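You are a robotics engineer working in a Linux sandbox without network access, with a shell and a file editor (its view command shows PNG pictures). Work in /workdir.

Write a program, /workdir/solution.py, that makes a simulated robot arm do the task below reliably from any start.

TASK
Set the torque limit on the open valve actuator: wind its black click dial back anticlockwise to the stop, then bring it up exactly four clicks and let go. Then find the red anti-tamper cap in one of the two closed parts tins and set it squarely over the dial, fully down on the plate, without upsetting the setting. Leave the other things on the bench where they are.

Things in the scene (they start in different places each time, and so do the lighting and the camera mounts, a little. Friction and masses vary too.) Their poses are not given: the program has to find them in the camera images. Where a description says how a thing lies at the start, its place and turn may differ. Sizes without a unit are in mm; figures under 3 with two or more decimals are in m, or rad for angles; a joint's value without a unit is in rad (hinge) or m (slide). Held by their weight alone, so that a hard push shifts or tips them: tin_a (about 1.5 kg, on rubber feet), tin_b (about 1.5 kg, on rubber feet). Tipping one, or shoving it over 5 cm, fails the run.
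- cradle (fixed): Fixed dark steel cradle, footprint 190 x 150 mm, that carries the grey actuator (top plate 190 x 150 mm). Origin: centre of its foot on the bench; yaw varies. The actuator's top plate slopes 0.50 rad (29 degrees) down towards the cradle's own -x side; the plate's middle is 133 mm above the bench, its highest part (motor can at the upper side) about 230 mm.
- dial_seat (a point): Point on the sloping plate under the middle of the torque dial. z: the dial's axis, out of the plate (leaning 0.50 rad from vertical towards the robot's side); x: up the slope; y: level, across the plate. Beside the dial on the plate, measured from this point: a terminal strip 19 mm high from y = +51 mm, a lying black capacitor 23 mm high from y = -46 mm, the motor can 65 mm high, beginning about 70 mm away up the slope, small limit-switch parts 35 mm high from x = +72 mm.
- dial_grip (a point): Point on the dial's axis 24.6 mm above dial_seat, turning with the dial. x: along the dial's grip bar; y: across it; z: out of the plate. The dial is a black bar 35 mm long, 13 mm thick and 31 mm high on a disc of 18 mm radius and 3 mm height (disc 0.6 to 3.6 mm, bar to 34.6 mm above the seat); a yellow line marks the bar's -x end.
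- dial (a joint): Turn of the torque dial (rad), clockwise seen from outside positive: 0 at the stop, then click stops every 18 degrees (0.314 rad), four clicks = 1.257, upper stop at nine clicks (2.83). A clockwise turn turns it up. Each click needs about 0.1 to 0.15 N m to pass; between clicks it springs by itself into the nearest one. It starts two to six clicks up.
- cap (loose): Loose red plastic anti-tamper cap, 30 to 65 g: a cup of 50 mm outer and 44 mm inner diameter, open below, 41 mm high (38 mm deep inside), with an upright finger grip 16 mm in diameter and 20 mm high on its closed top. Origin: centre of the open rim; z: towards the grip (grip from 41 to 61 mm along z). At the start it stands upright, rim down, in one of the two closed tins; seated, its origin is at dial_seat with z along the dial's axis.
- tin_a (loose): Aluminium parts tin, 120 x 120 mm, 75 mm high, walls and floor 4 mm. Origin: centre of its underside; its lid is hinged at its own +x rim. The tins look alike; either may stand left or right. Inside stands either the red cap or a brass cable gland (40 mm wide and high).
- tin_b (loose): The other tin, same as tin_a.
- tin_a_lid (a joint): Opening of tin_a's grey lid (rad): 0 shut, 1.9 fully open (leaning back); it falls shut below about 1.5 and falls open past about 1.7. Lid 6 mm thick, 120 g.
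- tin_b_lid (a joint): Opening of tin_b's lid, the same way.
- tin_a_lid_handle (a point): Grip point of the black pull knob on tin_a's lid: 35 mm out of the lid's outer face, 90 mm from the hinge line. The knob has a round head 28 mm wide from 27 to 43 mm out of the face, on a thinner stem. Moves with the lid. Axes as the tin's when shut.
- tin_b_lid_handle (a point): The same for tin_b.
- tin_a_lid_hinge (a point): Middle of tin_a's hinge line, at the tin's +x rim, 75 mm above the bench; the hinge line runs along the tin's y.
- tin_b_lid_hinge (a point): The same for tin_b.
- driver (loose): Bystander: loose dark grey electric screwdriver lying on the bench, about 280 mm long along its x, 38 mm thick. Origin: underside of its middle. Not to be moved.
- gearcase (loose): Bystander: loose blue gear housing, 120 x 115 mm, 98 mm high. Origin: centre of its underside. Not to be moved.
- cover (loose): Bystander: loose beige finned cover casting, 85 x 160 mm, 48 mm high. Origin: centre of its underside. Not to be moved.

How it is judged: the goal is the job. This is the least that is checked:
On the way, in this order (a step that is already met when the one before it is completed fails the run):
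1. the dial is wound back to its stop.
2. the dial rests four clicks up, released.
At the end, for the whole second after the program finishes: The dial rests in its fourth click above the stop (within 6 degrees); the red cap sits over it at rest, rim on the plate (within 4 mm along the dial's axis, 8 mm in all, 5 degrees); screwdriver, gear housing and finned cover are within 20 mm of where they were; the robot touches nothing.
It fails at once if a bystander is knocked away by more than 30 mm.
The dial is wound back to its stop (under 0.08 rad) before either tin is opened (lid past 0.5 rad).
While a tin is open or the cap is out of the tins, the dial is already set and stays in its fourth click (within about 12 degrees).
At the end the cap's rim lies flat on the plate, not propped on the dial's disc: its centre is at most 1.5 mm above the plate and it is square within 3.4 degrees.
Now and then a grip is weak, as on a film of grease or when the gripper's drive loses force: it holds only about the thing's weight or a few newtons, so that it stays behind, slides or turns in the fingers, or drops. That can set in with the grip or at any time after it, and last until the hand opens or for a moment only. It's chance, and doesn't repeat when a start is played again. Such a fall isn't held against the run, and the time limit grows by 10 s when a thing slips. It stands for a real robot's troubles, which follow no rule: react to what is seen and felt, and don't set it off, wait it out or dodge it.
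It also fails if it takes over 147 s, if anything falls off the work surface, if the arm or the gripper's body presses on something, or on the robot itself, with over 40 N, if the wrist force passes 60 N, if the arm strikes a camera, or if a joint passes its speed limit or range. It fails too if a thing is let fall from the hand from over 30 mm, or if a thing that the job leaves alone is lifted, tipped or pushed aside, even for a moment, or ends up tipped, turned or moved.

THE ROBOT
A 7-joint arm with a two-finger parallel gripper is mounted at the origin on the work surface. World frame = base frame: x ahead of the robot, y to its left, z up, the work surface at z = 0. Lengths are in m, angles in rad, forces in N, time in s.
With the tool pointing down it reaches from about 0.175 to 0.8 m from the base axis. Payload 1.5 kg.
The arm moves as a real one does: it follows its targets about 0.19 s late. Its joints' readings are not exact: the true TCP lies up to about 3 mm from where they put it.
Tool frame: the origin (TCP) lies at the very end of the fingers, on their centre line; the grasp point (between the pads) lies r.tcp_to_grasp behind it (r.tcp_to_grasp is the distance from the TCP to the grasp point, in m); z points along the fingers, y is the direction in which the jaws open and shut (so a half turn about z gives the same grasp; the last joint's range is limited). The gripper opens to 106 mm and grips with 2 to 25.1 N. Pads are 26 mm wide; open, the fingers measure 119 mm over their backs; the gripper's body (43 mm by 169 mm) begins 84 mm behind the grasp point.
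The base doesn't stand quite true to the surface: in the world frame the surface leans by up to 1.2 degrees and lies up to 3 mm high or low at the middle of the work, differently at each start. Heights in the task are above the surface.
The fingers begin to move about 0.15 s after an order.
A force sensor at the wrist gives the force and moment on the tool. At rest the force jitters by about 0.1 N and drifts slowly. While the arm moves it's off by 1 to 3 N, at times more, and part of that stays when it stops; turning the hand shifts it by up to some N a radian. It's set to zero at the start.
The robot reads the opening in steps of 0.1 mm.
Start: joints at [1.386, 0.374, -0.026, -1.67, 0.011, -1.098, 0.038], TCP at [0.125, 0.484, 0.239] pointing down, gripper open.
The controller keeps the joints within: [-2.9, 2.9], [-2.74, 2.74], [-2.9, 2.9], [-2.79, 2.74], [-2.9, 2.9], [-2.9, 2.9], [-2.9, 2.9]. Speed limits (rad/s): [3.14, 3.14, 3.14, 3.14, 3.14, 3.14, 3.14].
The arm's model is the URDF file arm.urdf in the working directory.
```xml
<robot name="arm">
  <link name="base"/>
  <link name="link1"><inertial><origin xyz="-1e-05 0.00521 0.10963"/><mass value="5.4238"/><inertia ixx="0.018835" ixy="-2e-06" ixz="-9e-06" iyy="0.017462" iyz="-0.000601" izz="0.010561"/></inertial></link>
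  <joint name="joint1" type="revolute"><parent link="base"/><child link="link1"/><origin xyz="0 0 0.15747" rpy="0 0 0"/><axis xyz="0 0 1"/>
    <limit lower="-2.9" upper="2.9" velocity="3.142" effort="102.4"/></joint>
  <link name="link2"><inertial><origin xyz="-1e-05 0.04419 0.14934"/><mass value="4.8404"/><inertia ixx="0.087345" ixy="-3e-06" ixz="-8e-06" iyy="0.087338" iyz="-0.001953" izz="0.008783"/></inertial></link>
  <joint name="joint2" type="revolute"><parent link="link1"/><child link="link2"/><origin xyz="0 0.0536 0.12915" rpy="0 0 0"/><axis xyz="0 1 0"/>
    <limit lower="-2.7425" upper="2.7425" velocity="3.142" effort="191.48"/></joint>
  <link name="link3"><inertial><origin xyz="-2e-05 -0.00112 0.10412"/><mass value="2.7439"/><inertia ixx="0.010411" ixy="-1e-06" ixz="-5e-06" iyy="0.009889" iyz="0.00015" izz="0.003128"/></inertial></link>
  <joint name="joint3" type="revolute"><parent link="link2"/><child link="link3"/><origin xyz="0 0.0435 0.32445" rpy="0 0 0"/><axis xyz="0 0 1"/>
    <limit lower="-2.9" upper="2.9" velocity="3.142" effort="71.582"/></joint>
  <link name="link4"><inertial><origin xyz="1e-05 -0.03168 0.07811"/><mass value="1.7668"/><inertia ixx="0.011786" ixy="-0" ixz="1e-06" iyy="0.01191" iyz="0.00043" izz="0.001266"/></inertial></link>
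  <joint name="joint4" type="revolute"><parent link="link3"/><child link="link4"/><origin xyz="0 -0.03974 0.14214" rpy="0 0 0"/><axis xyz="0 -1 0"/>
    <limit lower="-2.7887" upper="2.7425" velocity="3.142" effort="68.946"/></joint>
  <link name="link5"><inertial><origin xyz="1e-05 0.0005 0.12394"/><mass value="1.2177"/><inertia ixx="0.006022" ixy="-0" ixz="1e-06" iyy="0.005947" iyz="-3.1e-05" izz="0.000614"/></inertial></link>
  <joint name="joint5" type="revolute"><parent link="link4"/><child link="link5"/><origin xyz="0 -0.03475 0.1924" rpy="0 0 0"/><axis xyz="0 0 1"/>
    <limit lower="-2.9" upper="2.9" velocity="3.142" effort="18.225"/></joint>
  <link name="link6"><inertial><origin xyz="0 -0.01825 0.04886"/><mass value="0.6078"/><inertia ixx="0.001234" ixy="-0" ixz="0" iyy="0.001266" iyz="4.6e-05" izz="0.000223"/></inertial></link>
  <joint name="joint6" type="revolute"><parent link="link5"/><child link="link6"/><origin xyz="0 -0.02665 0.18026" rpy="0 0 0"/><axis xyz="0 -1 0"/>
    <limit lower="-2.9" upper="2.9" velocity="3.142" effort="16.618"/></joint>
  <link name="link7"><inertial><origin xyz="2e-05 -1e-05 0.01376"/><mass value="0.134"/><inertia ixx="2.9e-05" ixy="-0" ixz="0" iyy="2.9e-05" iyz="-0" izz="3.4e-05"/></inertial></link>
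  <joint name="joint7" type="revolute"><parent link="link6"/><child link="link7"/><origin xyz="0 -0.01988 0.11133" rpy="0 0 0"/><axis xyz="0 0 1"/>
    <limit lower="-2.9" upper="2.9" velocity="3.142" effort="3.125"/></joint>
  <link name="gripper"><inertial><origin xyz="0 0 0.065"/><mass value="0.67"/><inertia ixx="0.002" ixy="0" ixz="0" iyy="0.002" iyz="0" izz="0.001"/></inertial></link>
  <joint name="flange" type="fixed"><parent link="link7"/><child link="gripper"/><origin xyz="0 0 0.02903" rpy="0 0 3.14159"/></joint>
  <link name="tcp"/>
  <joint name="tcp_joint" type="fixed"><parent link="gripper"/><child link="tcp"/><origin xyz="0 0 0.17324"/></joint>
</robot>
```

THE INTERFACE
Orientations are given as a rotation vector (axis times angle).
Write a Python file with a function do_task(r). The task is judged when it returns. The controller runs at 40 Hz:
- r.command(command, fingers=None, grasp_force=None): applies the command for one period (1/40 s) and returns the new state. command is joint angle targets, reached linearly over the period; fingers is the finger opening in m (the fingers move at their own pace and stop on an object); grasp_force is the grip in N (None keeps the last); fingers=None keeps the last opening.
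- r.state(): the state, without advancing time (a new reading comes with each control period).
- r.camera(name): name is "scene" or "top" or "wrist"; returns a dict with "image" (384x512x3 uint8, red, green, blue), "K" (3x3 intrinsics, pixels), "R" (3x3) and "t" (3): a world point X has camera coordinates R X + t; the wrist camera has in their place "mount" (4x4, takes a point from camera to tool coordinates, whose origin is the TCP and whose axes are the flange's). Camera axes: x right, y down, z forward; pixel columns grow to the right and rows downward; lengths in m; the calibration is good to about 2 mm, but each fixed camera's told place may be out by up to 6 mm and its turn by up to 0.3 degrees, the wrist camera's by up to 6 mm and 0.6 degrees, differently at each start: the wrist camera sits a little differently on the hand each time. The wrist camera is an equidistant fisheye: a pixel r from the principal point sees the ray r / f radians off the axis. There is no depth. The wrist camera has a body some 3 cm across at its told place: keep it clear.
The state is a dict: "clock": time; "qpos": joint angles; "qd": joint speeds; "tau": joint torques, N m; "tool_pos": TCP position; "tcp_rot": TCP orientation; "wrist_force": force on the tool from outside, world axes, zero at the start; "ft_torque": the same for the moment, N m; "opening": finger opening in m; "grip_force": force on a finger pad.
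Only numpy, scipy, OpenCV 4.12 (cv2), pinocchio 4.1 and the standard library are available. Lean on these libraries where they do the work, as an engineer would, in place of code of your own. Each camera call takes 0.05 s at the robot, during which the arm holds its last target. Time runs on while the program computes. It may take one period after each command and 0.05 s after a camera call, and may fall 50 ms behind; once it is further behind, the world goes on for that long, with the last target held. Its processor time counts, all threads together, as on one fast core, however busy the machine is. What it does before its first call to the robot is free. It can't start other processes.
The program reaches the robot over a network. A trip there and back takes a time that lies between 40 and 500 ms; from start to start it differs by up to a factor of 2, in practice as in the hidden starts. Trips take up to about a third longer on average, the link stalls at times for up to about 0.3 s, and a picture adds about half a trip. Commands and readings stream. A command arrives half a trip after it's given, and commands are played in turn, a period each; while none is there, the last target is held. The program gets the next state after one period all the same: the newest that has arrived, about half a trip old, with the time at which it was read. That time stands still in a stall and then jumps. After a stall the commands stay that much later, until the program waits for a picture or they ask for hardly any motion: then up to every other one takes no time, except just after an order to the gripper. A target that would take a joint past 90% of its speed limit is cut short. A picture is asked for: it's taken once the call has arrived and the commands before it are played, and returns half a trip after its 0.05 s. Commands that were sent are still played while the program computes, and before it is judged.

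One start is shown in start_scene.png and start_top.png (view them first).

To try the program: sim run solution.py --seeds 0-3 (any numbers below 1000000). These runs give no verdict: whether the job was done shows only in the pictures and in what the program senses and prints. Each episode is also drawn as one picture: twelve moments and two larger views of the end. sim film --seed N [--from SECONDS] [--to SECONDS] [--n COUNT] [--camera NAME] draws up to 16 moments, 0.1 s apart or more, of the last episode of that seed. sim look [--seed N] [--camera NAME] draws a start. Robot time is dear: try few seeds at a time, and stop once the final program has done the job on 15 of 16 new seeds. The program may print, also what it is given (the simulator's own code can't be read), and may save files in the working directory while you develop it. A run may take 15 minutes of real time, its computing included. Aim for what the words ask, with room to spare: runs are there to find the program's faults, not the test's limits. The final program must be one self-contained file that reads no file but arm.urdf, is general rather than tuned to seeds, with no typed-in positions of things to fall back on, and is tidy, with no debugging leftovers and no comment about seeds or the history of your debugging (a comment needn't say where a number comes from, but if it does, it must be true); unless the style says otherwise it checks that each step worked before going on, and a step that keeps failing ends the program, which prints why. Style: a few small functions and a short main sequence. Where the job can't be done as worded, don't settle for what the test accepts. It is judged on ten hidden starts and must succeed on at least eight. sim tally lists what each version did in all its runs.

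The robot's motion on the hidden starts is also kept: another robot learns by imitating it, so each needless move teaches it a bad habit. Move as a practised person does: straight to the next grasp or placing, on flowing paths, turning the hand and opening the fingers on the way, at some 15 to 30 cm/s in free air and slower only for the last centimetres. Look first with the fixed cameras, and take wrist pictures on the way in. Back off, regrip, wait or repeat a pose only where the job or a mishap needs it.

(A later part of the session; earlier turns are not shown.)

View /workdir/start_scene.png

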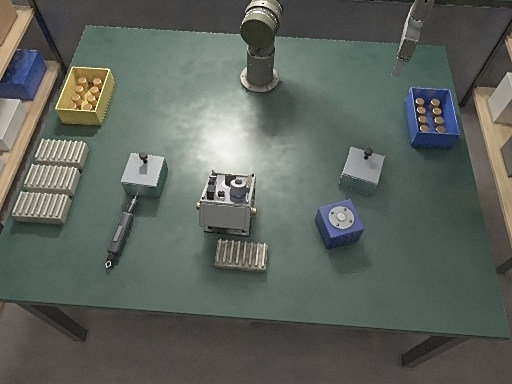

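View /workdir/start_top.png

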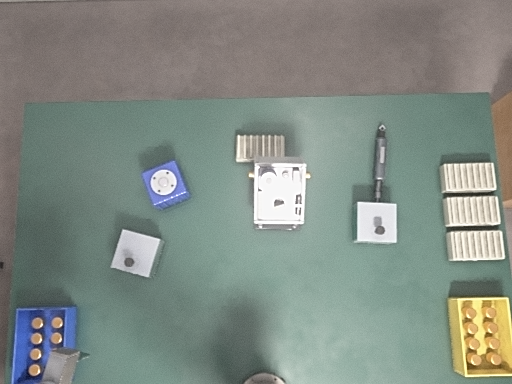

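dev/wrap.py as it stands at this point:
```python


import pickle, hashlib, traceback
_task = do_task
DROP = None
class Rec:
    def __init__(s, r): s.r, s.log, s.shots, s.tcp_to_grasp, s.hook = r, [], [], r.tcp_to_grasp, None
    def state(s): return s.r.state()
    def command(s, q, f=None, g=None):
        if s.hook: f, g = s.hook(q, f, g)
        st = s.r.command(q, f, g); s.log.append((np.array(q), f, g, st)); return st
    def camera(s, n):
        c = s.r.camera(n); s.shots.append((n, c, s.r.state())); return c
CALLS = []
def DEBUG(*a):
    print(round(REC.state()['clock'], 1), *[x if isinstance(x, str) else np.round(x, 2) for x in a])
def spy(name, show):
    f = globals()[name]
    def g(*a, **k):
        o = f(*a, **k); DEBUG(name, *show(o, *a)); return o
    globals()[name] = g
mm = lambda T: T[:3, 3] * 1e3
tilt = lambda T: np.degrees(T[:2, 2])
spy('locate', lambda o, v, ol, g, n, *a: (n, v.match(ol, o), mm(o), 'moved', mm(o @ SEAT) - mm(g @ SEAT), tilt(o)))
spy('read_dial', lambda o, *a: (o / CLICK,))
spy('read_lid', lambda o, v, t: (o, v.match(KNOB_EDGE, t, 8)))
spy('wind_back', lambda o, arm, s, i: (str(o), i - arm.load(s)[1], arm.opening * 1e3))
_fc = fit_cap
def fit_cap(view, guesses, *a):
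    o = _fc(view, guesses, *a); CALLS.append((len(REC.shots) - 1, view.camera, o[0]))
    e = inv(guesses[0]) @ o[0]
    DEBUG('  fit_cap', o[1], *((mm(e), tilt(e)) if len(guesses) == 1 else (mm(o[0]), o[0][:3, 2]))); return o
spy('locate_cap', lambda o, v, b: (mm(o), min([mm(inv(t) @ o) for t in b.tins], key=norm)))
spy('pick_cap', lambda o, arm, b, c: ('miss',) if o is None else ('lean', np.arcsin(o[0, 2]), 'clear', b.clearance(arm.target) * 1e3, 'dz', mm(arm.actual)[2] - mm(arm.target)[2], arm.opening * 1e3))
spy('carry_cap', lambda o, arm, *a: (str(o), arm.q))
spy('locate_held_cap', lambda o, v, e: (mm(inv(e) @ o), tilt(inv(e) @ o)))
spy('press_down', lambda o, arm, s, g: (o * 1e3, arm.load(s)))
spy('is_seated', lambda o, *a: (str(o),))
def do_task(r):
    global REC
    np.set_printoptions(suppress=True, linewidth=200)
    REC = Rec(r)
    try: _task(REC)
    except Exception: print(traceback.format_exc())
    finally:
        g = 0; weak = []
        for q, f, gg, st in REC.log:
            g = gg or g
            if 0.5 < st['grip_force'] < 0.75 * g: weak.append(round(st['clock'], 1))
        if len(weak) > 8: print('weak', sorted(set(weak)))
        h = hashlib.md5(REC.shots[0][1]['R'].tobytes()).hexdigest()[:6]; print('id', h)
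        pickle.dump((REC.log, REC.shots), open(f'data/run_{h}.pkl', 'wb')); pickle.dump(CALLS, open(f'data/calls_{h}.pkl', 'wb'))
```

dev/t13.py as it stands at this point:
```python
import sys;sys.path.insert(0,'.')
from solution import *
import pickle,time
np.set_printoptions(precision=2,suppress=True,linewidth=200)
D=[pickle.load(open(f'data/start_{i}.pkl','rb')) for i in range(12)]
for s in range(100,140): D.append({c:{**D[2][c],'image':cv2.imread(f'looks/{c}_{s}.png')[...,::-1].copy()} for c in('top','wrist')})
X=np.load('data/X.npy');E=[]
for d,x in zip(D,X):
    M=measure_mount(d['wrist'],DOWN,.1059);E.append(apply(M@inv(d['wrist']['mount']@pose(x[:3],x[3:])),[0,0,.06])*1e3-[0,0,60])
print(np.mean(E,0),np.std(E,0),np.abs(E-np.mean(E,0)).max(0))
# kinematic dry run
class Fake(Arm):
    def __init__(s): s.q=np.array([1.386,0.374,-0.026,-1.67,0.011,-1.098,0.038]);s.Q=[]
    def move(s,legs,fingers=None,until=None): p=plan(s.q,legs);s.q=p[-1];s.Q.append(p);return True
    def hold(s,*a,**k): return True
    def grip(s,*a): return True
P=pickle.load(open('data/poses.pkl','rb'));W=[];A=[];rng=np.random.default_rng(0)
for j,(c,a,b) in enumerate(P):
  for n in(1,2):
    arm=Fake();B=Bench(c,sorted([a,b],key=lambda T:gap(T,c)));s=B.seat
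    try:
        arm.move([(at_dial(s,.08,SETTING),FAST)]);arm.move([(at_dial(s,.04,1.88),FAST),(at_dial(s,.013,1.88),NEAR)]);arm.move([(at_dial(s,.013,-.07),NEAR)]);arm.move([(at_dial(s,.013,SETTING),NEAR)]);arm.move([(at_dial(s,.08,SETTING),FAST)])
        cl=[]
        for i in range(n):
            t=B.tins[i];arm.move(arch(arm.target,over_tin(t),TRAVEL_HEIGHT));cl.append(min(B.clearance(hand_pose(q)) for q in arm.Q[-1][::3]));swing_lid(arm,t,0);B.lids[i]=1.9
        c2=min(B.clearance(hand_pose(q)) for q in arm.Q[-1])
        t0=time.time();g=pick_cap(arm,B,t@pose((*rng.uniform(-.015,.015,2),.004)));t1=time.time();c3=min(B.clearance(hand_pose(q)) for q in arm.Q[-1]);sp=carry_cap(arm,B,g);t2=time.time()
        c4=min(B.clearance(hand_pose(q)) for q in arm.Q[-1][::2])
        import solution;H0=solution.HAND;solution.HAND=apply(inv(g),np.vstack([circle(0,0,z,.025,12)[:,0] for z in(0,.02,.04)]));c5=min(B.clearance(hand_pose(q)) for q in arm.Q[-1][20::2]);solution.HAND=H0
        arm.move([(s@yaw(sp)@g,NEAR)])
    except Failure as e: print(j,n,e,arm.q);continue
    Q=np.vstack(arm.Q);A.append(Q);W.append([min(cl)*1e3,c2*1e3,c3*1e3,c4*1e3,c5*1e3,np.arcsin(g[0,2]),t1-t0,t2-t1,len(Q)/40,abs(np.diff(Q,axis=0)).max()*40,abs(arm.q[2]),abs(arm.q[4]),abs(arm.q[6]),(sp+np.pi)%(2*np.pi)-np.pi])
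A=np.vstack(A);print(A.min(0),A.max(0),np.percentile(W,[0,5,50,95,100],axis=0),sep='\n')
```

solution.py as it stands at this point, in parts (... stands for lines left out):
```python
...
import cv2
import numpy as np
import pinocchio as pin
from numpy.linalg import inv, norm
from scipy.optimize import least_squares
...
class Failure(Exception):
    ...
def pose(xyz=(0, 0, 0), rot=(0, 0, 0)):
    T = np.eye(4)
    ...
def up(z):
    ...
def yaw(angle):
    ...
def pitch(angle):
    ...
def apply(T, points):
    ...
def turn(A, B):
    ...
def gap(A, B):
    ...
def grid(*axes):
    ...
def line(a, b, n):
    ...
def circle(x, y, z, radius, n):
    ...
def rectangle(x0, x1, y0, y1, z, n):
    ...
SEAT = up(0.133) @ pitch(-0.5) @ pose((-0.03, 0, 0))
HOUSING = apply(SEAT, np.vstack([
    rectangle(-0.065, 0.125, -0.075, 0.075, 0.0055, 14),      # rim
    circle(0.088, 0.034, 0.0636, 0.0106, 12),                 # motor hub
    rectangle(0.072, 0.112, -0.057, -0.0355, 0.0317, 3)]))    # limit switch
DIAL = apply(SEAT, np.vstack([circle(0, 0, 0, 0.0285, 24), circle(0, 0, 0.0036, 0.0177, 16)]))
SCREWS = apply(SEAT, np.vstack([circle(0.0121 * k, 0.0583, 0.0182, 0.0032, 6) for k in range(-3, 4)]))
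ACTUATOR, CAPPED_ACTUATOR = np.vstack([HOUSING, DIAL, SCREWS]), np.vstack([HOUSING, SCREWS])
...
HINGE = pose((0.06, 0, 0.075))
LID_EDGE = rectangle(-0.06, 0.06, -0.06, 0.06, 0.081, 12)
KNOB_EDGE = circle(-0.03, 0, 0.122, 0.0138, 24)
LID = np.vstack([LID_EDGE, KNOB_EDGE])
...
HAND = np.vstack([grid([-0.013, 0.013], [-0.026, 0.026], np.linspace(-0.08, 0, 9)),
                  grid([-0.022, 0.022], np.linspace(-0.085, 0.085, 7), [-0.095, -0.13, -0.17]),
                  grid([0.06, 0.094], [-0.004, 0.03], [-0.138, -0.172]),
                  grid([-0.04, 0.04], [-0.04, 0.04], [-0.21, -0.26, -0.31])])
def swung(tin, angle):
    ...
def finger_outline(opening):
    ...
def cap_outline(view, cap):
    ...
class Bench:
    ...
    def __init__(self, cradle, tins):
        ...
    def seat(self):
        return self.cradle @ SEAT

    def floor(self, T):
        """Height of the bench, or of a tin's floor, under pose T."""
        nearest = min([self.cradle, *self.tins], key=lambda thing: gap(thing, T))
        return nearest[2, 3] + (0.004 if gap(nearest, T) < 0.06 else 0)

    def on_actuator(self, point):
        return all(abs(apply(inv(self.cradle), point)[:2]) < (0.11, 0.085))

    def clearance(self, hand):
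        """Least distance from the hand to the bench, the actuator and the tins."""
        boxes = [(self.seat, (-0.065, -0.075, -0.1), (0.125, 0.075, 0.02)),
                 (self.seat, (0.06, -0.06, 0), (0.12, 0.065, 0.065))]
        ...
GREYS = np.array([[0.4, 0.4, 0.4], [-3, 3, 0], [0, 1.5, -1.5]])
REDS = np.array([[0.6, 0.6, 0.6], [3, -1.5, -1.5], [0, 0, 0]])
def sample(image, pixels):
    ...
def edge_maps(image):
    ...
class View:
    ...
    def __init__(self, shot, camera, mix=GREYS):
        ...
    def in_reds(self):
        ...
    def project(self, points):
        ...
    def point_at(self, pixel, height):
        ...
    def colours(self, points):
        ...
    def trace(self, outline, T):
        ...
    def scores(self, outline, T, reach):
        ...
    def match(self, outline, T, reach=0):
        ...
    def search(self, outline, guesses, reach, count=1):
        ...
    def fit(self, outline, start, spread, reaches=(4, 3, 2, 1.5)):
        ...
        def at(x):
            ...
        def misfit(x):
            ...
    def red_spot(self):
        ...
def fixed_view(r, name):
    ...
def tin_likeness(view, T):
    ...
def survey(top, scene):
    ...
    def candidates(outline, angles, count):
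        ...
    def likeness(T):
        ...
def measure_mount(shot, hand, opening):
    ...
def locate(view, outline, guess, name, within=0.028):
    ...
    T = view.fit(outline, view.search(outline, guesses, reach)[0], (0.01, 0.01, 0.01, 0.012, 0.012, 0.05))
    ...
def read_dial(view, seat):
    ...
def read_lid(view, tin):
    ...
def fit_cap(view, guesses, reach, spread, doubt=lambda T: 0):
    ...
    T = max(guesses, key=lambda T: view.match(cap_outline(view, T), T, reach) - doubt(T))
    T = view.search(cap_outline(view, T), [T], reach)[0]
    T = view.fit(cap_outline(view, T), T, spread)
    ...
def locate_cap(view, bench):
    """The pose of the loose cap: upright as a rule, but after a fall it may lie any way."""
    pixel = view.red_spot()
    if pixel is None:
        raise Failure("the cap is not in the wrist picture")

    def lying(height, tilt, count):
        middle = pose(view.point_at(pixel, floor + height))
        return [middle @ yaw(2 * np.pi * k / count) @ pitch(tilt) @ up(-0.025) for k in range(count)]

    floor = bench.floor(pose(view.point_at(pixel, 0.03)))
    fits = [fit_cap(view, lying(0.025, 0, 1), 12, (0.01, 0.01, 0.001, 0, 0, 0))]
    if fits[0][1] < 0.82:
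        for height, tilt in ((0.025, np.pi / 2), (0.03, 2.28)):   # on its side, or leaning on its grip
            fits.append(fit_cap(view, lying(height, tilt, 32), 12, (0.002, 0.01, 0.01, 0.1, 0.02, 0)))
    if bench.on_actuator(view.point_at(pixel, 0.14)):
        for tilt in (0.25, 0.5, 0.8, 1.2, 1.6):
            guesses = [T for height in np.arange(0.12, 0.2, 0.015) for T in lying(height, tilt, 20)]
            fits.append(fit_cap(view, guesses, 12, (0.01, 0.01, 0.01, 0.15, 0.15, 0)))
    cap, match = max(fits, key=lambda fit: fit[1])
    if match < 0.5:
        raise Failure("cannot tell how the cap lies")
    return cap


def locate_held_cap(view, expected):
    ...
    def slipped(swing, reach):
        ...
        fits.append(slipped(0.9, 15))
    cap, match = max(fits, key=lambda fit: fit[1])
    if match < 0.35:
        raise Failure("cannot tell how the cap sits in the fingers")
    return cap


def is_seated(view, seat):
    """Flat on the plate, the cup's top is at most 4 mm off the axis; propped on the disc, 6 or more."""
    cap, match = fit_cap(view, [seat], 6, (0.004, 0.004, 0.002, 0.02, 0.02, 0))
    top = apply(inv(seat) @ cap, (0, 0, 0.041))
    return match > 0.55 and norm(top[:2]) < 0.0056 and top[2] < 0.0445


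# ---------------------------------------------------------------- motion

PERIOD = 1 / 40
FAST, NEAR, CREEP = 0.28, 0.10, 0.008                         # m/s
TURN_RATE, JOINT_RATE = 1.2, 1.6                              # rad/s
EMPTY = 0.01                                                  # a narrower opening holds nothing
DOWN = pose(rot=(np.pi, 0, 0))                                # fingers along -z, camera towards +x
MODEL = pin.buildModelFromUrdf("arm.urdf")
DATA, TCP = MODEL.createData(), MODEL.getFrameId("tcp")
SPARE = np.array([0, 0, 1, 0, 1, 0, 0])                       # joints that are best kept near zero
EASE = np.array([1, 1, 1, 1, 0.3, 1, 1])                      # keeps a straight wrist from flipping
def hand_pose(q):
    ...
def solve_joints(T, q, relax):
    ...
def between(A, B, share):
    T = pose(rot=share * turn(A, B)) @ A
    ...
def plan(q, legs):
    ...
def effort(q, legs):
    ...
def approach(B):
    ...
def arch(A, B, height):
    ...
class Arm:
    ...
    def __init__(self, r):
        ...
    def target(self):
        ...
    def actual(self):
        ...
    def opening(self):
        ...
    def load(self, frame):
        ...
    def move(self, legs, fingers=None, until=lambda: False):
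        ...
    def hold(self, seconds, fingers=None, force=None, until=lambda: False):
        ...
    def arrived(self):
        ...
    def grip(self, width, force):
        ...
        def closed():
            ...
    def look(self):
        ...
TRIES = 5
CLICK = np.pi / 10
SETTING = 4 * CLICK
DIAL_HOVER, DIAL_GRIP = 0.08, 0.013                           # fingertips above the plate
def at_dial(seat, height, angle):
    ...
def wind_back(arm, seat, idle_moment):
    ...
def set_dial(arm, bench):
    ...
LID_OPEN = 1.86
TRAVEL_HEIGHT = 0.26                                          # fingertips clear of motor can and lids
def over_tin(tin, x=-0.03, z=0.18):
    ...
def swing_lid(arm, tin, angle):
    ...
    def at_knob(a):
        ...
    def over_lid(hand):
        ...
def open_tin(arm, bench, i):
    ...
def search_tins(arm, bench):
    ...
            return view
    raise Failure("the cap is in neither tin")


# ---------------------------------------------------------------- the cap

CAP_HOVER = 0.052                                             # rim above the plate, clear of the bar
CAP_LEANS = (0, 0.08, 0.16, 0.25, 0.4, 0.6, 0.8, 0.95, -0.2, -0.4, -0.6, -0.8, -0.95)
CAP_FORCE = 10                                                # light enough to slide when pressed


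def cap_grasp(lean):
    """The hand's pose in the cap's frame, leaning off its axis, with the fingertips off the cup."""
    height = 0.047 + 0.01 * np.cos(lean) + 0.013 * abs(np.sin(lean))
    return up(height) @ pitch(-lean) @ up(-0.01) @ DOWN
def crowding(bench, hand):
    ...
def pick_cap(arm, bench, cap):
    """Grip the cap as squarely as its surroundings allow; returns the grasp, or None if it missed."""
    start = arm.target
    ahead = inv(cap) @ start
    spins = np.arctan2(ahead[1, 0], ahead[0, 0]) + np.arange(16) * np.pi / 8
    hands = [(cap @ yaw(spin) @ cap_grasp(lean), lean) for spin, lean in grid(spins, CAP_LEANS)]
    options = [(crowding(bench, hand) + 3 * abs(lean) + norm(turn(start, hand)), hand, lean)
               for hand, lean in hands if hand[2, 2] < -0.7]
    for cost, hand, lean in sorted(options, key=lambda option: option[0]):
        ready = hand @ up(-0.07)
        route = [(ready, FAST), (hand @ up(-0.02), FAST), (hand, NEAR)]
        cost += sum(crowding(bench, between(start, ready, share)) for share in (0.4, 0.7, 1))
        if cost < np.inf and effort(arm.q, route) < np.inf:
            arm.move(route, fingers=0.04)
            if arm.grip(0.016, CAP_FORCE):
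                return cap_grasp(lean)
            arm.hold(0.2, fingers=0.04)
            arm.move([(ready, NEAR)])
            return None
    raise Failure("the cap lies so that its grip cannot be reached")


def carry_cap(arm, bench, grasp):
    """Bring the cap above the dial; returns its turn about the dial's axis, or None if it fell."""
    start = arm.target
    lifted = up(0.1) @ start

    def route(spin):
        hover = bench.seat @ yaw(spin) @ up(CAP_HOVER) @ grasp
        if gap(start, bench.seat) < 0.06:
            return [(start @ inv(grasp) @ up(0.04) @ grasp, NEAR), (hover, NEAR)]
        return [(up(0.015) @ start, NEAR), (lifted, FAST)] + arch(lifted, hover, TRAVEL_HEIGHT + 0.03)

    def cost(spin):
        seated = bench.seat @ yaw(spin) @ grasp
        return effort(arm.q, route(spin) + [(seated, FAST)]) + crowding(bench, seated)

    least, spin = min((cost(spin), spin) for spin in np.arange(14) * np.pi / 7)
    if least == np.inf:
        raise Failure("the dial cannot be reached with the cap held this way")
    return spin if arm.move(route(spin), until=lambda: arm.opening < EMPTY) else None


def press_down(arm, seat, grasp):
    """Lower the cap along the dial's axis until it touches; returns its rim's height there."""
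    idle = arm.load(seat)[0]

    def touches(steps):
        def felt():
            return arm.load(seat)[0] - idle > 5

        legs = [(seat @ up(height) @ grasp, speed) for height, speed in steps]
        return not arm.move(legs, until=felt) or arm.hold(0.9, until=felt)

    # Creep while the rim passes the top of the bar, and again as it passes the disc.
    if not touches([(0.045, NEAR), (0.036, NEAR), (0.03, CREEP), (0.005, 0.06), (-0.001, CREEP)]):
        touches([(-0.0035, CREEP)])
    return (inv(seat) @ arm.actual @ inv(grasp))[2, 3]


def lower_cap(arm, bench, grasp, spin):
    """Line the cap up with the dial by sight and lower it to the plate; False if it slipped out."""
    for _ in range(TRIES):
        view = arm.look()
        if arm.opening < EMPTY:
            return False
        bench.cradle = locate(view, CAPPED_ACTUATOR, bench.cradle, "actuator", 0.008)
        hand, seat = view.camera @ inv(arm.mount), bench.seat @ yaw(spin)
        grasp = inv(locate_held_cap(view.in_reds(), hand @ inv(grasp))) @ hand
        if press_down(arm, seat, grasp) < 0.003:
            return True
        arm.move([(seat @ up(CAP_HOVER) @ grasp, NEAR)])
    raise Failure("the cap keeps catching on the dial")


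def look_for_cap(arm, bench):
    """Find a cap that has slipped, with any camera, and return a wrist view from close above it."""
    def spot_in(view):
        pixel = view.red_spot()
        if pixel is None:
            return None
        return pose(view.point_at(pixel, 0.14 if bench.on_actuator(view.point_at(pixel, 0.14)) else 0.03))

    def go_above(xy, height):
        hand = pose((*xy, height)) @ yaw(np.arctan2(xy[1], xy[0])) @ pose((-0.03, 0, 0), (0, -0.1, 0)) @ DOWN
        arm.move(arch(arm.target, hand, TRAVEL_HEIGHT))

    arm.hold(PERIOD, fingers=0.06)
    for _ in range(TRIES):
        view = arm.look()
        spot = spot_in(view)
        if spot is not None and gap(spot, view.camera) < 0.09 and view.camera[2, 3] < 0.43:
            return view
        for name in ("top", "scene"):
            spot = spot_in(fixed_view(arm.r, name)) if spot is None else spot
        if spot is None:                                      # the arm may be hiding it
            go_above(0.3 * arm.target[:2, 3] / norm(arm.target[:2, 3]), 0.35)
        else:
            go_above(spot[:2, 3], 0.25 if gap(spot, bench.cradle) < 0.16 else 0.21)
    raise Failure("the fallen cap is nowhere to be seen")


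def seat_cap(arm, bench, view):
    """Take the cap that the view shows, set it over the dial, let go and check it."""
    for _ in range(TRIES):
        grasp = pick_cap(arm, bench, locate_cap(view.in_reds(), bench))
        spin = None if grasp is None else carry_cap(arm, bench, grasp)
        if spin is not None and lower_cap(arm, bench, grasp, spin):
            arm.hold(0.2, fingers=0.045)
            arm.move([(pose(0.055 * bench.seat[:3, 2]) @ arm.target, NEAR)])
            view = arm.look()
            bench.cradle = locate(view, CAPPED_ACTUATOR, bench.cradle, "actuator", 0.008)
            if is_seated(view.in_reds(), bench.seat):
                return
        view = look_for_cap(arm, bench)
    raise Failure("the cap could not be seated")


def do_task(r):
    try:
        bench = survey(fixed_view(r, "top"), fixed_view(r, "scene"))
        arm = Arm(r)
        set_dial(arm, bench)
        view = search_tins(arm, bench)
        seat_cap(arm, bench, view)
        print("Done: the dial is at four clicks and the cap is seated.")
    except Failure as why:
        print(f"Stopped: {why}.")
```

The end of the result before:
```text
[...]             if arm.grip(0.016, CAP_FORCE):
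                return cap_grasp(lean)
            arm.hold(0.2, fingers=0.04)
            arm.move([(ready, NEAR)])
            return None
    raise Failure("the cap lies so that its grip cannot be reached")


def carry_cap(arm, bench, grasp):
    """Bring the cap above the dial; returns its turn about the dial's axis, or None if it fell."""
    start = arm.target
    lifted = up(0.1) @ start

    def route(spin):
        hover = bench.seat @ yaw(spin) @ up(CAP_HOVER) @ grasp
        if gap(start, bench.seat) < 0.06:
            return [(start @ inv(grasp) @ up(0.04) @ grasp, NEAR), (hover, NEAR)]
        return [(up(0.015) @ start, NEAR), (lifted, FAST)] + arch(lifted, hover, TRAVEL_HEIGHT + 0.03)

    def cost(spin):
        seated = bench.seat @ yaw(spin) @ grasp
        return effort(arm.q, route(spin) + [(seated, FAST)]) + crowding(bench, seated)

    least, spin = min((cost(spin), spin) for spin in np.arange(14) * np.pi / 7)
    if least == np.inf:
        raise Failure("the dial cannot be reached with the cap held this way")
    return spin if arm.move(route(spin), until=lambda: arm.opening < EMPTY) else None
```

```bash
cd /workdir; python3 - <<'E'
s=open('solution.py').read()
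def rep(a,b,n=1):
    global s
    assert s.count(a)==n,(s.count(a),a); s=s.replace(a,b)
def block(a,b,new):
    global s
    i=s.index(a);j=s.index(b,i);s=s[:i]+new+s[j:]
block("def is_seated(","# ---------------------------------------------------------------- motion",'''def is_seated(view, bench):
    """Flat on the plate, the cup's top is at most 4 mm off the axis; propped on the disc, 6 or more."""
    if norm(view.red_spot() - view.project(apply(bench.seat, (0, 0, 0.035)))) > 40:
        return False
    bench.cradle = locate(view, CAPPED_ACTUATOR, bench.cradle, "actuator", 0.008)
    cap, match = fit_cap(view.in_reds(), [bench.seat], 6, (0.004, 0.004, 0.002, 0.02, 0.02, 0))
    top = apply(inv(bench.seat) @ cap, (0, 0, 0.041))
    return match > 0.55 and norm(top[:2]) < 0.0056 and top[2] < 0.0445


''')
rep("    def on_actuator(self, point):\n        return all(abs(apply(inv(self.cradle), point)[:2]) < (0.11, 0.085))",
'''    def on_actuator(self, view, pixel):
        """Whether the pixel looks at the actuator's plate."""
        return all(abs(apply(inv(self.cradle), view.point_at(pixel, 0.14))[:2]) < (0.11, 0.085))''')
rep("    if bench.on_actuator(view.point_at(pixel, 0.14)):","    if bench.on_actuator(view, pixel):")
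block("def press_down(","def do_task(",'''def press_down(arm, seat, grasp):
    """Lower the cap along the dial's axis until it touches or slips out; returns its rim's height."""
    idle = arm.load(seat)[0]

    def felt():
        return arm.load(seat)[0] - idle > 5 or arm.opening < EMPTY

    def stops_on(steps):
        legs = [(seat @ up(height) @ grasp, speed) for height, speed in steps]
        return not arm.move(legs, until=felt) or arm.hold(0.9, until=felt)

    # Creep while the rim passes the top of the bar, and again as it passes the disc.
    if not stops_on([(0.045, NEAR), (0.036, NEAR), (0.03, CREEP), (0.005, 0.06), (-0.001, CREEP)]):
        stops_on([(-0.0035, CREEP)])
    return (inv(seat) @ arm.actual @ inv(grasp))[2, 3]


def place_cap(arm, bench, grasp, spin):
    """Line the cap up with the dial by sight, lower it to the plate, let go and draw back."""
    for _ in range(TRIES):
        view = arm.look()
        if arm.opening < EMPTY:
            return
        bench.cradle = locate(view, CAPPED_ACTUATOR, bench.cradle, "actuator", 0.008)
        hand, seat = view.camera @ inv(arm.mount), bench.seat @ yaw(spin)
        grasp = inv(locate_held_cap(view.in_reds(), hand @ inv(grasp))) @ hand
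        free = press_down(arm, seat, grasp) < 0.003 or arm.opening < EMPTY
        if free:
            arm.hold(0.2, fingers=0.05)
        arm.move([(seat @ up(CAP_HOVER) @ grasp, NEAR)])
        if free:
            return
    raise Failure("the cap keeps catching on the dial")


def look_at_cap(arm, bench):
    """A close wrist view of the loose cap; if it has fallen, find it with any camera and go there."""
    def spot_in(view):
        pixel = view.red_spot()
        if pixel is None:
            return None
        return view.point_at(pixel, 0.14 if bench.on_actuator(view, pixel) else 0.03)

    def go_above(xy, height):
        above = pose((*xy, height)) @ yaw(np.arctan2(xy[1], xy[0]))
        arm.move(arch(arm.target, above @ pose((-0.03, 0, 0), (0, -0.1, 0)) @ DOWN, TRAVEL_HEIGHT))

    arm.hold(PERIOD, fingers=0.05)
    for _ in range(TRIES):
        view = arm.look()
        spot = spot_in(view)
        if spot is not None:
            seen = apply(inv(view.camera), spot)
            if seen[2] < 0.42 and norm(seen[:2]) < 0.3 * seen[2]:
                return view
        for name in ("top", "scene"):
            spot = spot_in(fixed_view(arm.r, name)) if spot is None else spot
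        if spot is None:                                      # the arm may be hiding it
            go_above(0.3 * arm.target[:2, 3] / norm(arm.target[:2, 3]), 0.35)
        else:
            go_above(spot[:2], 0.25 if gap(pose(spot), bench.cradle) < 0.16 else 0.21)
    raise Failure("the fallen cap is nowhere to be seen")


def seat_cap(arm, bench, view):
    """Take the cap that the view shows, set it over the dial and check it."""
    for _ in range(TRIES):
        grasp = pick_cap(arm, bench, locate_cap(view.in_reds(), bench))
        spin = None if grasp is None else carry_cap(arm, bench, grasp)
        if spin is not None:
            place_cap(arm, bench, grasp, spin)
        view = look_at_cap(arm, bench)
        if is_seated(view, bench):
            return
    raise Failure("the cap could not be seated")


''')
open('solution.py','w').write(s)
E
cat > dev/fault3.py <<'E'

_sw = swing_lid; K = [0, 0]
def swing_lid(*a):
    global LID_OPEN
    K[0] += 1; LID_OPEN = 1.61 if K[0] == 1 else 1.86; return _sw(*a)
_pd = press_down
def press_down(*a):
    K[1] += 1
    if K[1] == 1:
        n = [0]; DEBUG('FAULT drop in descent')
        def hook(q, f, g):
            n[0] += 1
            if n[0] == 8: return 0.019, g
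            if n[0] == 14: REC.hook = None; return 0, g
            return f, g
        REC.hook = hook
    return _pd(*a)
E
cat solution.py dev/wrap.py dev/fault3.py > try.py; sim run try.py --seeds 0,10
```

```text
seed 0: ran (48.43 s, 0.92 s of it while the program computed)
  peaks (forces smoothed over 0.04 s; joint_speed as a share of its limit): {'wrist_N': 20.55, 'joint_speed': 0.5}
  printed:
    7.3 locate actuator 0.72 [637.99 -90.47   3.38] moved [-4.57  1.19  3.61] [ 0.23 -0.86]
    7.3 read_dial 4.93
    11.9 wind_back True 0.62 13.84
    15.7 locate actuator 0.74 [638.02 -89.89   3.95] moved [-0.06  0.49  0.56] [ 0.19 -0.89]
    15.7 read_dial 3.98
    19.1 locate tin 0.89 [ 430.62 -266.81   -1.65] moved [-3.1  -2.56 -1.85] [-0.4 -0.6]
    25.2 read_lid 1.6 0.38
    30.9 read_lid 1.9 0.38
    30.9   fit_cap 0.93 [ 1.98 -0.56 -0.06] [0. 0.]
    30.9 locate_cap [ 417.68 -262.06    2.29] [-12.86   4.94   3.98]
    33.0 pick_cap lean 0.0 clear 15.37 dz 0.66 15.62
    35.5 carry_cap 1.3463968515384828 [ 0.2   0.38 -0.23 -1.94 -0.24 -0.38 -0.75]
    36.9 locate actuator 0.87 [638.95 -92.02   3.54] moved [ 0.06 -1.05 -0.67] [-0.25 -0.42]
    36.9   fit_cap 0.81 [590.61 -71.89 170.87] [-0.44  0.17  0.88]
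    36.9 locate_held_cap [1.14 0.09 2.28] [0.32 0.04]
    36.9 FAULT drop in descent
    39.1 press_down 12.65 [5.56 0.  ]
    41.4 locate actuator 0.86 [639.26 -92.32   4.19] moved [ 0.13 -0.22  0.61] [-0.34 -0.39]
    41.5   fit_cap 0.81 [589.74 -76.72 166.49] [-0.45  0.18  0.88]
    41.5 locate_held_cap [-3.03 -0.27 -1.05] [0.28 0.14]
    44.4 press_down 0.23 [5.35 0.01]
    46.8 locate actuator 0.85 [639.18 -92.42   4.19] moved [ 0.   -0.01  0.01] [-0.3  -0.35]
    46.8   fit_cap 0.95 [-3.39 -0.08 -0.05] [0.09 0.23]
    46.8 is_seated True
    Done: the dial is at four clicks and the cap is seated.
    id b42ccc
seed 10: ran (43.87 s, 0.89 s of it while the program computed)
  peaks (forces smoothed over 0.04 s; joint_speed as a share of its limit): {'wrist_N': 15.68, 'joint_speed': 0.37}
  printed:
    6.5 locate actuator 0.73 [534.91 122.21   5.99] moved [-1.01  0.87  6.29] [ 0.77 -0.57]
    6.5 read_dial 5.98
    11.4 wind_back True 0.58 13.72
    15.2 locate actuator 0.74 [534.45 122.24   6.47] moved [-0.13  0.18  0.56] [ 0.92 -0.46]
    15.2 read_dial 3.98
    18.4 locate tin 0.87 [410.87 365.34   5.06] moved [-2.44 -1.38  4.77] [-0.55 -0.28]
    24.5 read_lid 1.6 0.37
    30.0 read_lid 1.9 0.38
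    30.0   fit_cap 0.92 [1.71 0.26 0.28] [0. 0.]
    30.0 locate_cap [403.29 361.88   9.34] [-8.25 -0.82  4.37]
    32.0 pick_cap lean 0.08 clear 22.97 dz 0.57 15.62
    34.4 carry_cap 0.4487989505128276 [ 0.61  0.19 -0.29 -2.23 -0.16 -0.18 -0.07]
    35.6 locate actuator 0.84 [534.94 122.41   5.  ] moved [-0.08 -0.43 -1.61] [ 0.65 -0.78]
    35.6   fit_cap 0.75 [485.15 115.83 174.08] [-0.45 -0.05  0.89]
    35.6 locate_held_cap [0.33 0.07 2.54] [0.75 0.13]
    35.6 FAULT drop in descent
    36.8 press_down 40.4 [-0.79  0.03]
    42.2 is_seated False
    42.2   fit_cap 0.71 [-4.11  0.38  0.06] [0. 0.]
    42.3   fit_cap 0.89 [321.81  23.01  30.07] [ 0.92  0.4  -0.04]
    42.3   fit_cap 0.63 [333.5   26.51  50.06] [ 0.68  0.34 -0.65]
    42.3 locate_cap [321.81  23.01  30.07] [-194.34 -295.34   27.52]
    Stopped: the cap lies so that its grip cannot be reached.
    id 5ad226
seed 0 drawn, picture: /workdir/pics/film_36_0.png
seed 10 drawn, picture: /workdir/pics/film_36_10.png
2 run
```

```bash
cd /workdir; python3 - <<'E'
s=open('solution.py').read()
def rep(a,b,n=1):
    global s
    assert s.count(a)==n,(s.count(a),a); s=s.replace(a,b)
def block(a,b,new):
    global s
    i=s.index(a);j=s.index(b,i);s=s[:i]+new+s[j:]
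rep("CAP_LEANS = (0, 0.08, 0.16, 0.25, 0.4, 0.6, 0.8, 0.95, -0.2, -0.4, -0.6, -0.8, -0.95)\n",
"MAX_LEAN = 0.95                                               # of a grasp that can seat the cap\nCAP_LEANS = np.unique(np.outer((-1, 1), (0, 0.08, 0.16, 0.25, 0.4, 0.6, 0.8, MAX_LEAN, 1.25, 1.55)))\n")
rep("returns the grasp, or None if it missed.","returns the lean, or None if it missed.")
rep("    options = [(crowding(bench, hand) + 3 * abs(lean) + norm(turn(start, hand)), hand, lean)\n","    options = [(crowding(bench, hand) + 3 * abs(lean) + norm(turn(start, hand)), hand, lean)\n")
rep("sorted(options, key=lambda option: option[0]):","sorted(options, key=lambda option: (abs(option[2]) > MAX_LEAN, option[0])):")
rep("                return cap_grasp(lean)\n","                return lean\n")
rep("def carry_cap(",'''def lay_in_clear(arm, bench, lean):
    """Lay a fallen cap on its side in front of the robot, turned so that it can be gripped better."""
    lifted = up(0.1) @ arm.target

    def option(bearing, heading):
        place = yaw(bearing) @ pose((0.36, 0, 0)) @ yaw(heading)
        cap = up(bench.floor(place) + 0.029) @ place @ pitch(np.pi / 2) @ up(-0.03) @ yaw(np.pi * (lean < 0))
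        hand, regrip = cap @ cap_grasp(lean), cap @ cap_grasp(np.sign(lean) * MAX_LEAN)
        route = [(lifted, FAST)] + arch(lifted, hand, TRAVEL_HEIGHT + 0.03)
        room = all(gap(place, thing) > 0.2 for thing in (bench.cradle, *bench.tins))
        cost = crowding(bench, regrip) + crowding(bench, regrip @ up(-0.07)) if room else np.inf
        return cost + effort(arm.q, route + [(regrip, FAST)]) if cost < np.inf else cost, route

    choices = grid(np.linspace(-1.3, 1.3, 14), (-1.5, -0.8, 0, 0.8, 1.5))
    cost, route = min((option(*choice) for choice in choices), key=lambda found: found[0])
    if cost == np.inf:
        raise Failure("there is no clear place to regrip the cap")
    arm.move(route, until=lambda: arm.opening < EMPTY)
    arm.hold(0.3, fingers=0.05)
    arm.move([(up(0.12) @ arm.target, FAST)])


def carry_cap(''')
rep('''        grasp = pick_cap(arm, bench, locate_cap(view.in_reds(), bench))
        spin = None if grasp is None else carry_cap(arm, bench, grasp)
        if spin is not None:
            place_cap(arm, bench, grasp, spin)
''','''        lean = pick_cap(arm, bench, locate_cap(view.in_reds(), bench))
        if lean is not None and abs(lean) > MAX_LEAN:
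            lay_in_clear(arm, bench, lean)
        elif lean is not None and (spin := carry_cap(arm, bench, cap_grasp(lean))) is not None:
            place_cap(arm, bench, cap_grasp(lean), spin)
''')
open('solution.py','w').write(s)
s=open('dev/wrap.py').read()
s=s.replace("np.arcsin(o[0, 2])","o").replace("spy('is_seated'","spy('lay_in_clear', lambda o, arm, *a: (mm(arm.target), arm.q))\nspy('is_seated'")
open('dev/wrap.py','w').write(s)
E
sed -i 's/g=pick_cap(arm,B,t@pose((\*rng.uniform(-.015,.015,2),.004)))/g=cap_grasp(pick_cap(arm,B,t@pose((*rng.uniform(-.015,.015,2),.004))))/' dev/t13.py
cat >> dev/t13.py <<'E'
ok=0;Z=[]
for c,a,b in P:
    arm=Fake();B=Bench(c,[a,b]);B.lids=[1.9,1.9]
    try:
        cap=c@pose((-.2,0,.025))@yaw(rng.uniform(-.7,.7))@pitch(np.pi/2)@up(-.02);p=cap[:2,3]
        arm.move(arch(arm.target,pose((*p,.21))@yaw(np.arctan2(p[1],p[0]))@pose((-.03,0,0),(0,-.1,0))@DOWN,.26))
        l=pick_cap(arm,B,cap)
        if abs(l)>1: t=time.time();lay_in_clear(arm,B,l);Z.append([l,time.time()-t,*arm.target[:2,3],abs(np.vstack(arm.Q)[:,3]).max()])
        ok+=1
    except Failure as e: print(e)
print(ok,len(Z),np.percentile(Z,[0,50,100],axis=0))
E
python3 dev/t13.py; sed -i 's/N\[0\] <= 2/N[0] <= 1/' dev/fault2.py; sed -i 's/LID_OPEN = 1.61 if K\[0\] == 1 else 1.86; //' dev/fault3.py; cat solution.py dev/wrap.py dev/fault3.py > try.py; sim run try.py --seeds 10 | tail -28;  cat solution.py dev/wrap.py dev/fault2.py > try.py; sim run try.py --seeds 1,7 | grep -v "locate tin\|read_lid"
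```

```text
[ 0.75  0.14 -1.59] [0.15 0.07 0.09] [0.44 0.18 0.33]
[-1.14 -0.16 -0.87 -2.53 -1.13 -1.44 -2.42]
[ 1.56  1.03  0.73 -0.58  0.93  0.15  2.66]
[[25.77  1.71 11.08 10.77 15.7  -0.08  0.04  0.06 18.07  1.07  0.    0.    0.   -3.14]
 [32.27  5.38 11.46 11.44 16.24 -0.08  0.05  0.07 18.28  1.13  0.03  0.04  0.1  -2.24]
 [34.66  7.49 15.99 15.99 19.29  0.08  0.05  0.07 22.25  1.37  0.23  0.26  0.68 -0.45]
 [34.67  7.49 23.05 23.05 27.43  0.16  0.05  0.08 27.05  1.6   0.49  0.65  1.68  1.8 ]
 [34.67  7.49 24.   24.   28.73  0.16  0.05  0.09 27.6   1.6   0.68  1.13  2.42  2.24]]
the cap lies so that its grip cannot be reached
53 53 [[ 1.55  0.16  0.18 -0.35  2.17]
 [ 1.55  0.28  0.34 -0.04  2.23]
 [ 1.55  0.41  0.39  0.35  2.48]]
seed 10: stopped at 40.18 s: the arm or the gripper's body pressed on something with over 40 N (40.18 s, 0.76 s of it while the program computed)
  peaks (forces smoothed over 0.04 s; joint_speed as a share of its limit): {'wrist_N': 39.18, 'joint_speed': 0.64}
  printed:
    6.5 locate actuator 0.74 [534.97 122.27   5.87] moved [-1.02  0.91  6.16] [ 0.73 -0.56]
    6.5 read_dial 5.98
    11.4 wind_back True 0.6 13.72
    15.2 locate actuator 0.74 [534.37 122.05   6.43] moved [-0.11  0.11  0.68] [ 0.97 -0.39]
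    15.2 read_dial 3.98
    18.4 locate tin 0.87 [410.91 365.28   5.07] moved [-2.43 -1.39  4.78] [-0.57 -0.24]
    24.7 read_lid 1.9 0.37
    24.7   fit_cap 0.93 [1.34 0.1  0.27] [0. 0.]
    24.7 locate_cap [403.55 361.86   9.34] [-8.02 -0.85  4.36]
    26.6 pick_cap lean 0.08 clear 22.74 dz 0.64 15.62
    29.1 carry_cap 0.4487989505128276 [ 0.61  0.19 -0.29 -2.22 -0.16 -0.19 -0.07]
    30.5 locate actuator 0.85 [534.6  122.12   4.59] moved [-0.23 -0.58 -1.95] [ 0.75 -0.72]
    30.6   fit_cap 0.75 [484.85 115.76 174.29] [-0.45 -0.05  0.89]
    30.6 locate_held_cap [0.17 0.13 3.01] [ 0.89 -0.07]
    30.6 FAULT drop in descent
    31.6 press_down 39.92 [-0.53  0.02]
    id 5ad226
seed 10 drawn, picture: /workdir/pics/film_37_10.png
1 run
seed 1: ran (27.59 s, 0.81 s of it while the program computed)
  peaks (forces smoothed over 0.04 s; joint_speed as a share of its limit): {'wrist_N': 5.66, 'joint_speed': 0.35}
  printed:
    6.3 locate actuator 0.72 [520.55 -22.83   3.7 ] moved [ 4.1  -8.81  4.02] [ 0.72 -0.01]
    15.7   fit_cap 0.92 [ 1.48 -0.33  0.2 ] [0. 0.]
    15.7 locate_cap [494.2  259.42   4.23] [1.6 8.4 4.2]
    17.6 pick_cap lean 0.08 clear 17.58 dz 0.69 15.49
    17.6 FAULT drop at 84
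    20.1 carry_cap 0.8975979010256552 [ 0.38  0.15 -0.31 -2.28 -0.22 -0.19 -0.43]
    26.0 is_seated False
    26.0   fit_cap 0.61 [-6.13  2.25  0.89] [0. 0.]
    26.0   fit_cap 0.61 [187.79  41.9   34.28] [-0.48 -0.88  0.04]
    26.0   fit_cap 0.83 [196.54  18.81  51.51] [-0.73  0.31 -0.61]
    26.0 locate_cap [196.54  18.81  51.51] [-340.07 -164.6    49.58]
    Stopped: the cap lies so that its grip cannot be reached.
    id 360e70
seed 7: ran (34.18 s, 1.02 s of it while the program computed)
  peaks (forces smoothed over 0.04 s; joint_speed as a share of its limit): {'wrist_N': 17.65, 'joint_speed': 0.37}
  printed:
    6.2 locate actuator 0.72 [587.5  -25.83   2.59] moved [1.42 2.52 2.38] [-0.3  -0.63]
    15.1   fit_cap 0.93 [ 1.13 -0.29 -0.5 ] [0. 0.]
    15.1 locate_cap [ 440.18 -320.3    -2.23] [-5.26 -5.96  3.65]
    16.9 pick_cap lean 0.08 clear 19.11 dz 0.57 15.49
    16.9 FAULT drop at 35
    18.7 carry_cap None [-0.51  0.1   0.18 -1.93  0.28 -0.77 -0.33]
    22.0 is_seated False
    22.0   fit_cap 0.92 [ 0.62 -1.61  0.7 ] [0. 0.]
    22.0 locate_cap [ 476.13 -301.94   -1.04] [29.68 14.29  4.1 ]
    24.0 pick_cap lean 0.08 clear 8.85 dz 0.8 15.49
    26.6 carry_cap 5.385587406153931 [-0.33  0.16  0.23 -2.17  0.34 -0.28  0.27]
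    27.6 locate actuator 0.66 [587.96 -25.59   2.32] moved [-0.41  0.13 -0.47] [-0.71 -0.72]
    27.7   fit_cap 0.77 [536.58 -39.23 167.79] [-0.48 -0.12  0.87]
    27.7 locate_held_cap [-0.01  0.59  1.08] [-0.4  -0.38]
    30.4 press_down 0.81 [ 6.5  -0.04]
    32.6 locate actuator 0.69 [588.23 -25.56   3.08] moved [0.24 0.09 0.75] [-0.73 -0.69]
    32.6   fit_cap 0.86 [-4.45 -0.52 -0.08] [0.51 0.3 ]
    32.6 is_seated True
    Done: the dial is at four clicks and the cap is seated.
    id f79e26
seed 1 drawn, picture: /workdir/pics/film_39_1.png
seed 7 drawn, picture: /workdir/pics/film_39_7.png
2 run
```

```bash
cd /workdir; sim film --seed 10 --from 31 --to 40.2 --n 12 --camera scene; python3 - <<'E'
import sys;sys.path.insert(0,'.')
from solution import *
import pickle
np.set_printoptions(precision=2,suppress=True,linewidth=220)
log,shots=pickle.load(open('data/run_5ad226.pkl','rb'))
for q,f,g,s in log[::8]+log[-3:]:
    if s['clock']>31.5: print(round(s['clock'],1),hand_pose(q)[:3,3],s['tool_pos'],s['qpos'],s['wrist_force'])
print([(n,round(s['clock'],1)) for n,c,s in shots[-6:]])
E
```

```text
picture: /workdir/pics/part_0_10.png
31.7 [0.47 0.11 0.19] [0.47 0.11 0.2 ] [ 0.56  0.23 -0.26 -2.25 -0.13 -0.09 -0.1 ] [ 0.57  0.83 -0.48]
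31.9 [0.47 0.11 0.19] [0.47 0.11 0.19] [ 0.56  0.24 -0.26 -2.25 -0.13 -0.08 -0.1 ] [ 1.08  0.32 -0.18]
32.1 [0.47 0.11 0.2 ] [0.47 0.11 0.19] [ 0.56  0.24 -0.25 -2.25 -0.13 -0.08 -0.1 ] [ 0.54  0.64 -0.14]
32.2 [0.47 0.11 0.21] [0.47 0.11 0.19] [ 0.55  0.24 -0.25 -2.25 -0.13 -0.08 -0.1 ] [ 0.43  0.02 -0.39]
32.5 [0.46 0.11 0.21] [0.47 0.11 0.19] [ 0.55  0.25 -0.25 -2.25 -0.13 -0.07 -0.11] [ 0.46  0.4  -0.42]
32.7 [0.46 0.11 0.21] [0.47 0.11 0.19] [ 0.56  0.24 -0.25 -2.25 -0.13 -0.08 -0.11] [ 0.88  0.82 -0.63]
32.9 [0.46 0.11 0.21] [0.47 0.11 0.2 ] [ 0.58  0.22 -0.28 -2.25 -0.12 -0.11 -0.11] [ 1.23  0.76 -0.83]
35.3 [0.46 0.11 0.22] [0.46 0.11 0.21] [ 0.61  0.2  -0.3  -2.24 -0.12 -0.14 -0.11] [0.53 0.29 0.05]
35.4 [0.44 0.11 0.25] [0.46 0.11 0.21] [ 0.61  0.2  -0.3  -2.24 -0.12 -0.14 -0.11] [ 0.9   0.01 -0.25]
35.6 [0.39 0.1  0.28] [0.46 0.11 0.21] [ 0.61  0.2  -0.3  -2.24 -0.12 -0.14 -0.11] [ 0.9   0.07 -0.01]
35.9 [0.35 0.08 0.31] [0.46 0.11 0.21] [ 0.62  0.19 -0.3  -2.24 -0.12 -0.15 -0.11] [ 1.14 -0.36 -1.3 ]
36.1 [0.3  0.07 0.34] [0.44 0.11 0.24] [ 0.67  0.12 -0.34 -2.2  -0.13 -0.32 -0.06] [2.52 1.12 0.84]
36.3 [0.27 0.06 0.36] [0.41 0.1  0.27] [ 0.7   0.   -0.33 -2.15 -0.16 -0.55  0.02] [-0.42  1.11  0.54]
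36.5 [0.26 0.06 0.35] [0.36 0.09 0.3 ] [ 0.65 -0.11 -0.26 -2.11 -0.15 -0.81  0.08] [ 0.43  1.62 -1.67]
36.7 [0.26 0.06 0.35] [0.32 0.08 0.32] [ 0.6  -0.18 -0.2  -2.07 -0.11 -1.01  0.12] [ 2.25 -0.17  0.81]
36.8 [0.26 0.06 0.35] [0.3  0.07 0.34] [ 0.57 -0.22 -0.17 -2.04 -0.09 -1.13  0.14] [ 1.53 -0.11 -0.2 ]
38.0 [0.26 0.06 0.35] [0.26 0.06 0.35] [ 0.52 -0.26 -0.13 -2.03 -0.05 -1.27  0.17] [ 0.46  0.68 -0.19]
38.2 [0.25 0.06 0.35] [0.26 0.06 0.35] [ 0.52 -0.26 -0.13 -2.03 -0.05 -1.27  0.17] [ 0.6   0.45 -0.14]
38.4 [0.22 0.07 0.33] [0.26 0.06 0.35] [ 0.52 -0.26 -0.13 -2.03 -0.05 -1.27  0.17] [ 0.48  0.69 -0.39]
38.6 [0.18 0.07 0.32] [0.26 0.06 0.35] [ 0.52 -0.26 -0.13 -2.03 -0.05 -1.27  0.17] [ 0.69  0.72 -0.12]
38.8 [0.13 0.07 0.3 ] [0.26 0.06 0.35] [ 0.52 -0.27 -0.13 -2.04 -0.05 -1.27  0.14] [ 0.65  0.21 -0.01]
39.0 [0.09 0.07 0.29] [0.24 0.06 0.34] [ 0.54 -0.31 -0.12 -2.09 -0.04 -1.26  0.06] [0.15 2.4  0.21]
39.2 [0.05 0.08 0.27] [0.19 0.07 0.32] [ 0.61 -0.41 -0.11 -2.19 -0.03 -1.27 -0.11] [ 1.    0.59 -0.83]
39.4 [0.01 0.08 0.25] [0.15 0.07 0.31] [ 0.69 -0.51 -0.09 -2.27 -0.02 -1.28 -0.25] [-0.24  1.22 -0.82]
39.6 [-0.02  0.08  0.22] [0.11 0.07 0.29] [ 0.79 -0.6  -0.05 -2.34  0.01 -1.31 -0.36] [-1.04 -0.44  0.37]
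39.8 [-0.02  0.08  0.21] [0.07 0.07 0.28] [ 0.9  -0.69  0.01 -2.41  0.05 -1.33 -0.43] [ 1.33 -1.14 -1.  ]
39.9 [-0.02  0.08  0.21] [0.06 0.08 0.27] [ 0.95 -0.72  0.04 -2.43  0.07 -1.34 -0.45] [-1.01 -0.56 -1.43]
39.9 [-0.02  0.08  0.21] [0.05 0.08 0.27] [ 0.97 -0.73  0.05 -2.44  0.08 -1.34 -0.45] [-2.1  -2.5   0.96]
39.9 [-0.02  0.08  0.21] [0.05 0.08 0.27] [ 0.98 -0.74  0.06 -2.44  0.08 -1.33 -0.46] [4.08 4.45 1.81]
[('wrist', 24.7), ('wrist', 30.5), ('wrist', 33.6), ('top', 34.4), ('scene', 35.0), ('wrist', 38.0)]
```

View /workdir/pics/part_0_10.png

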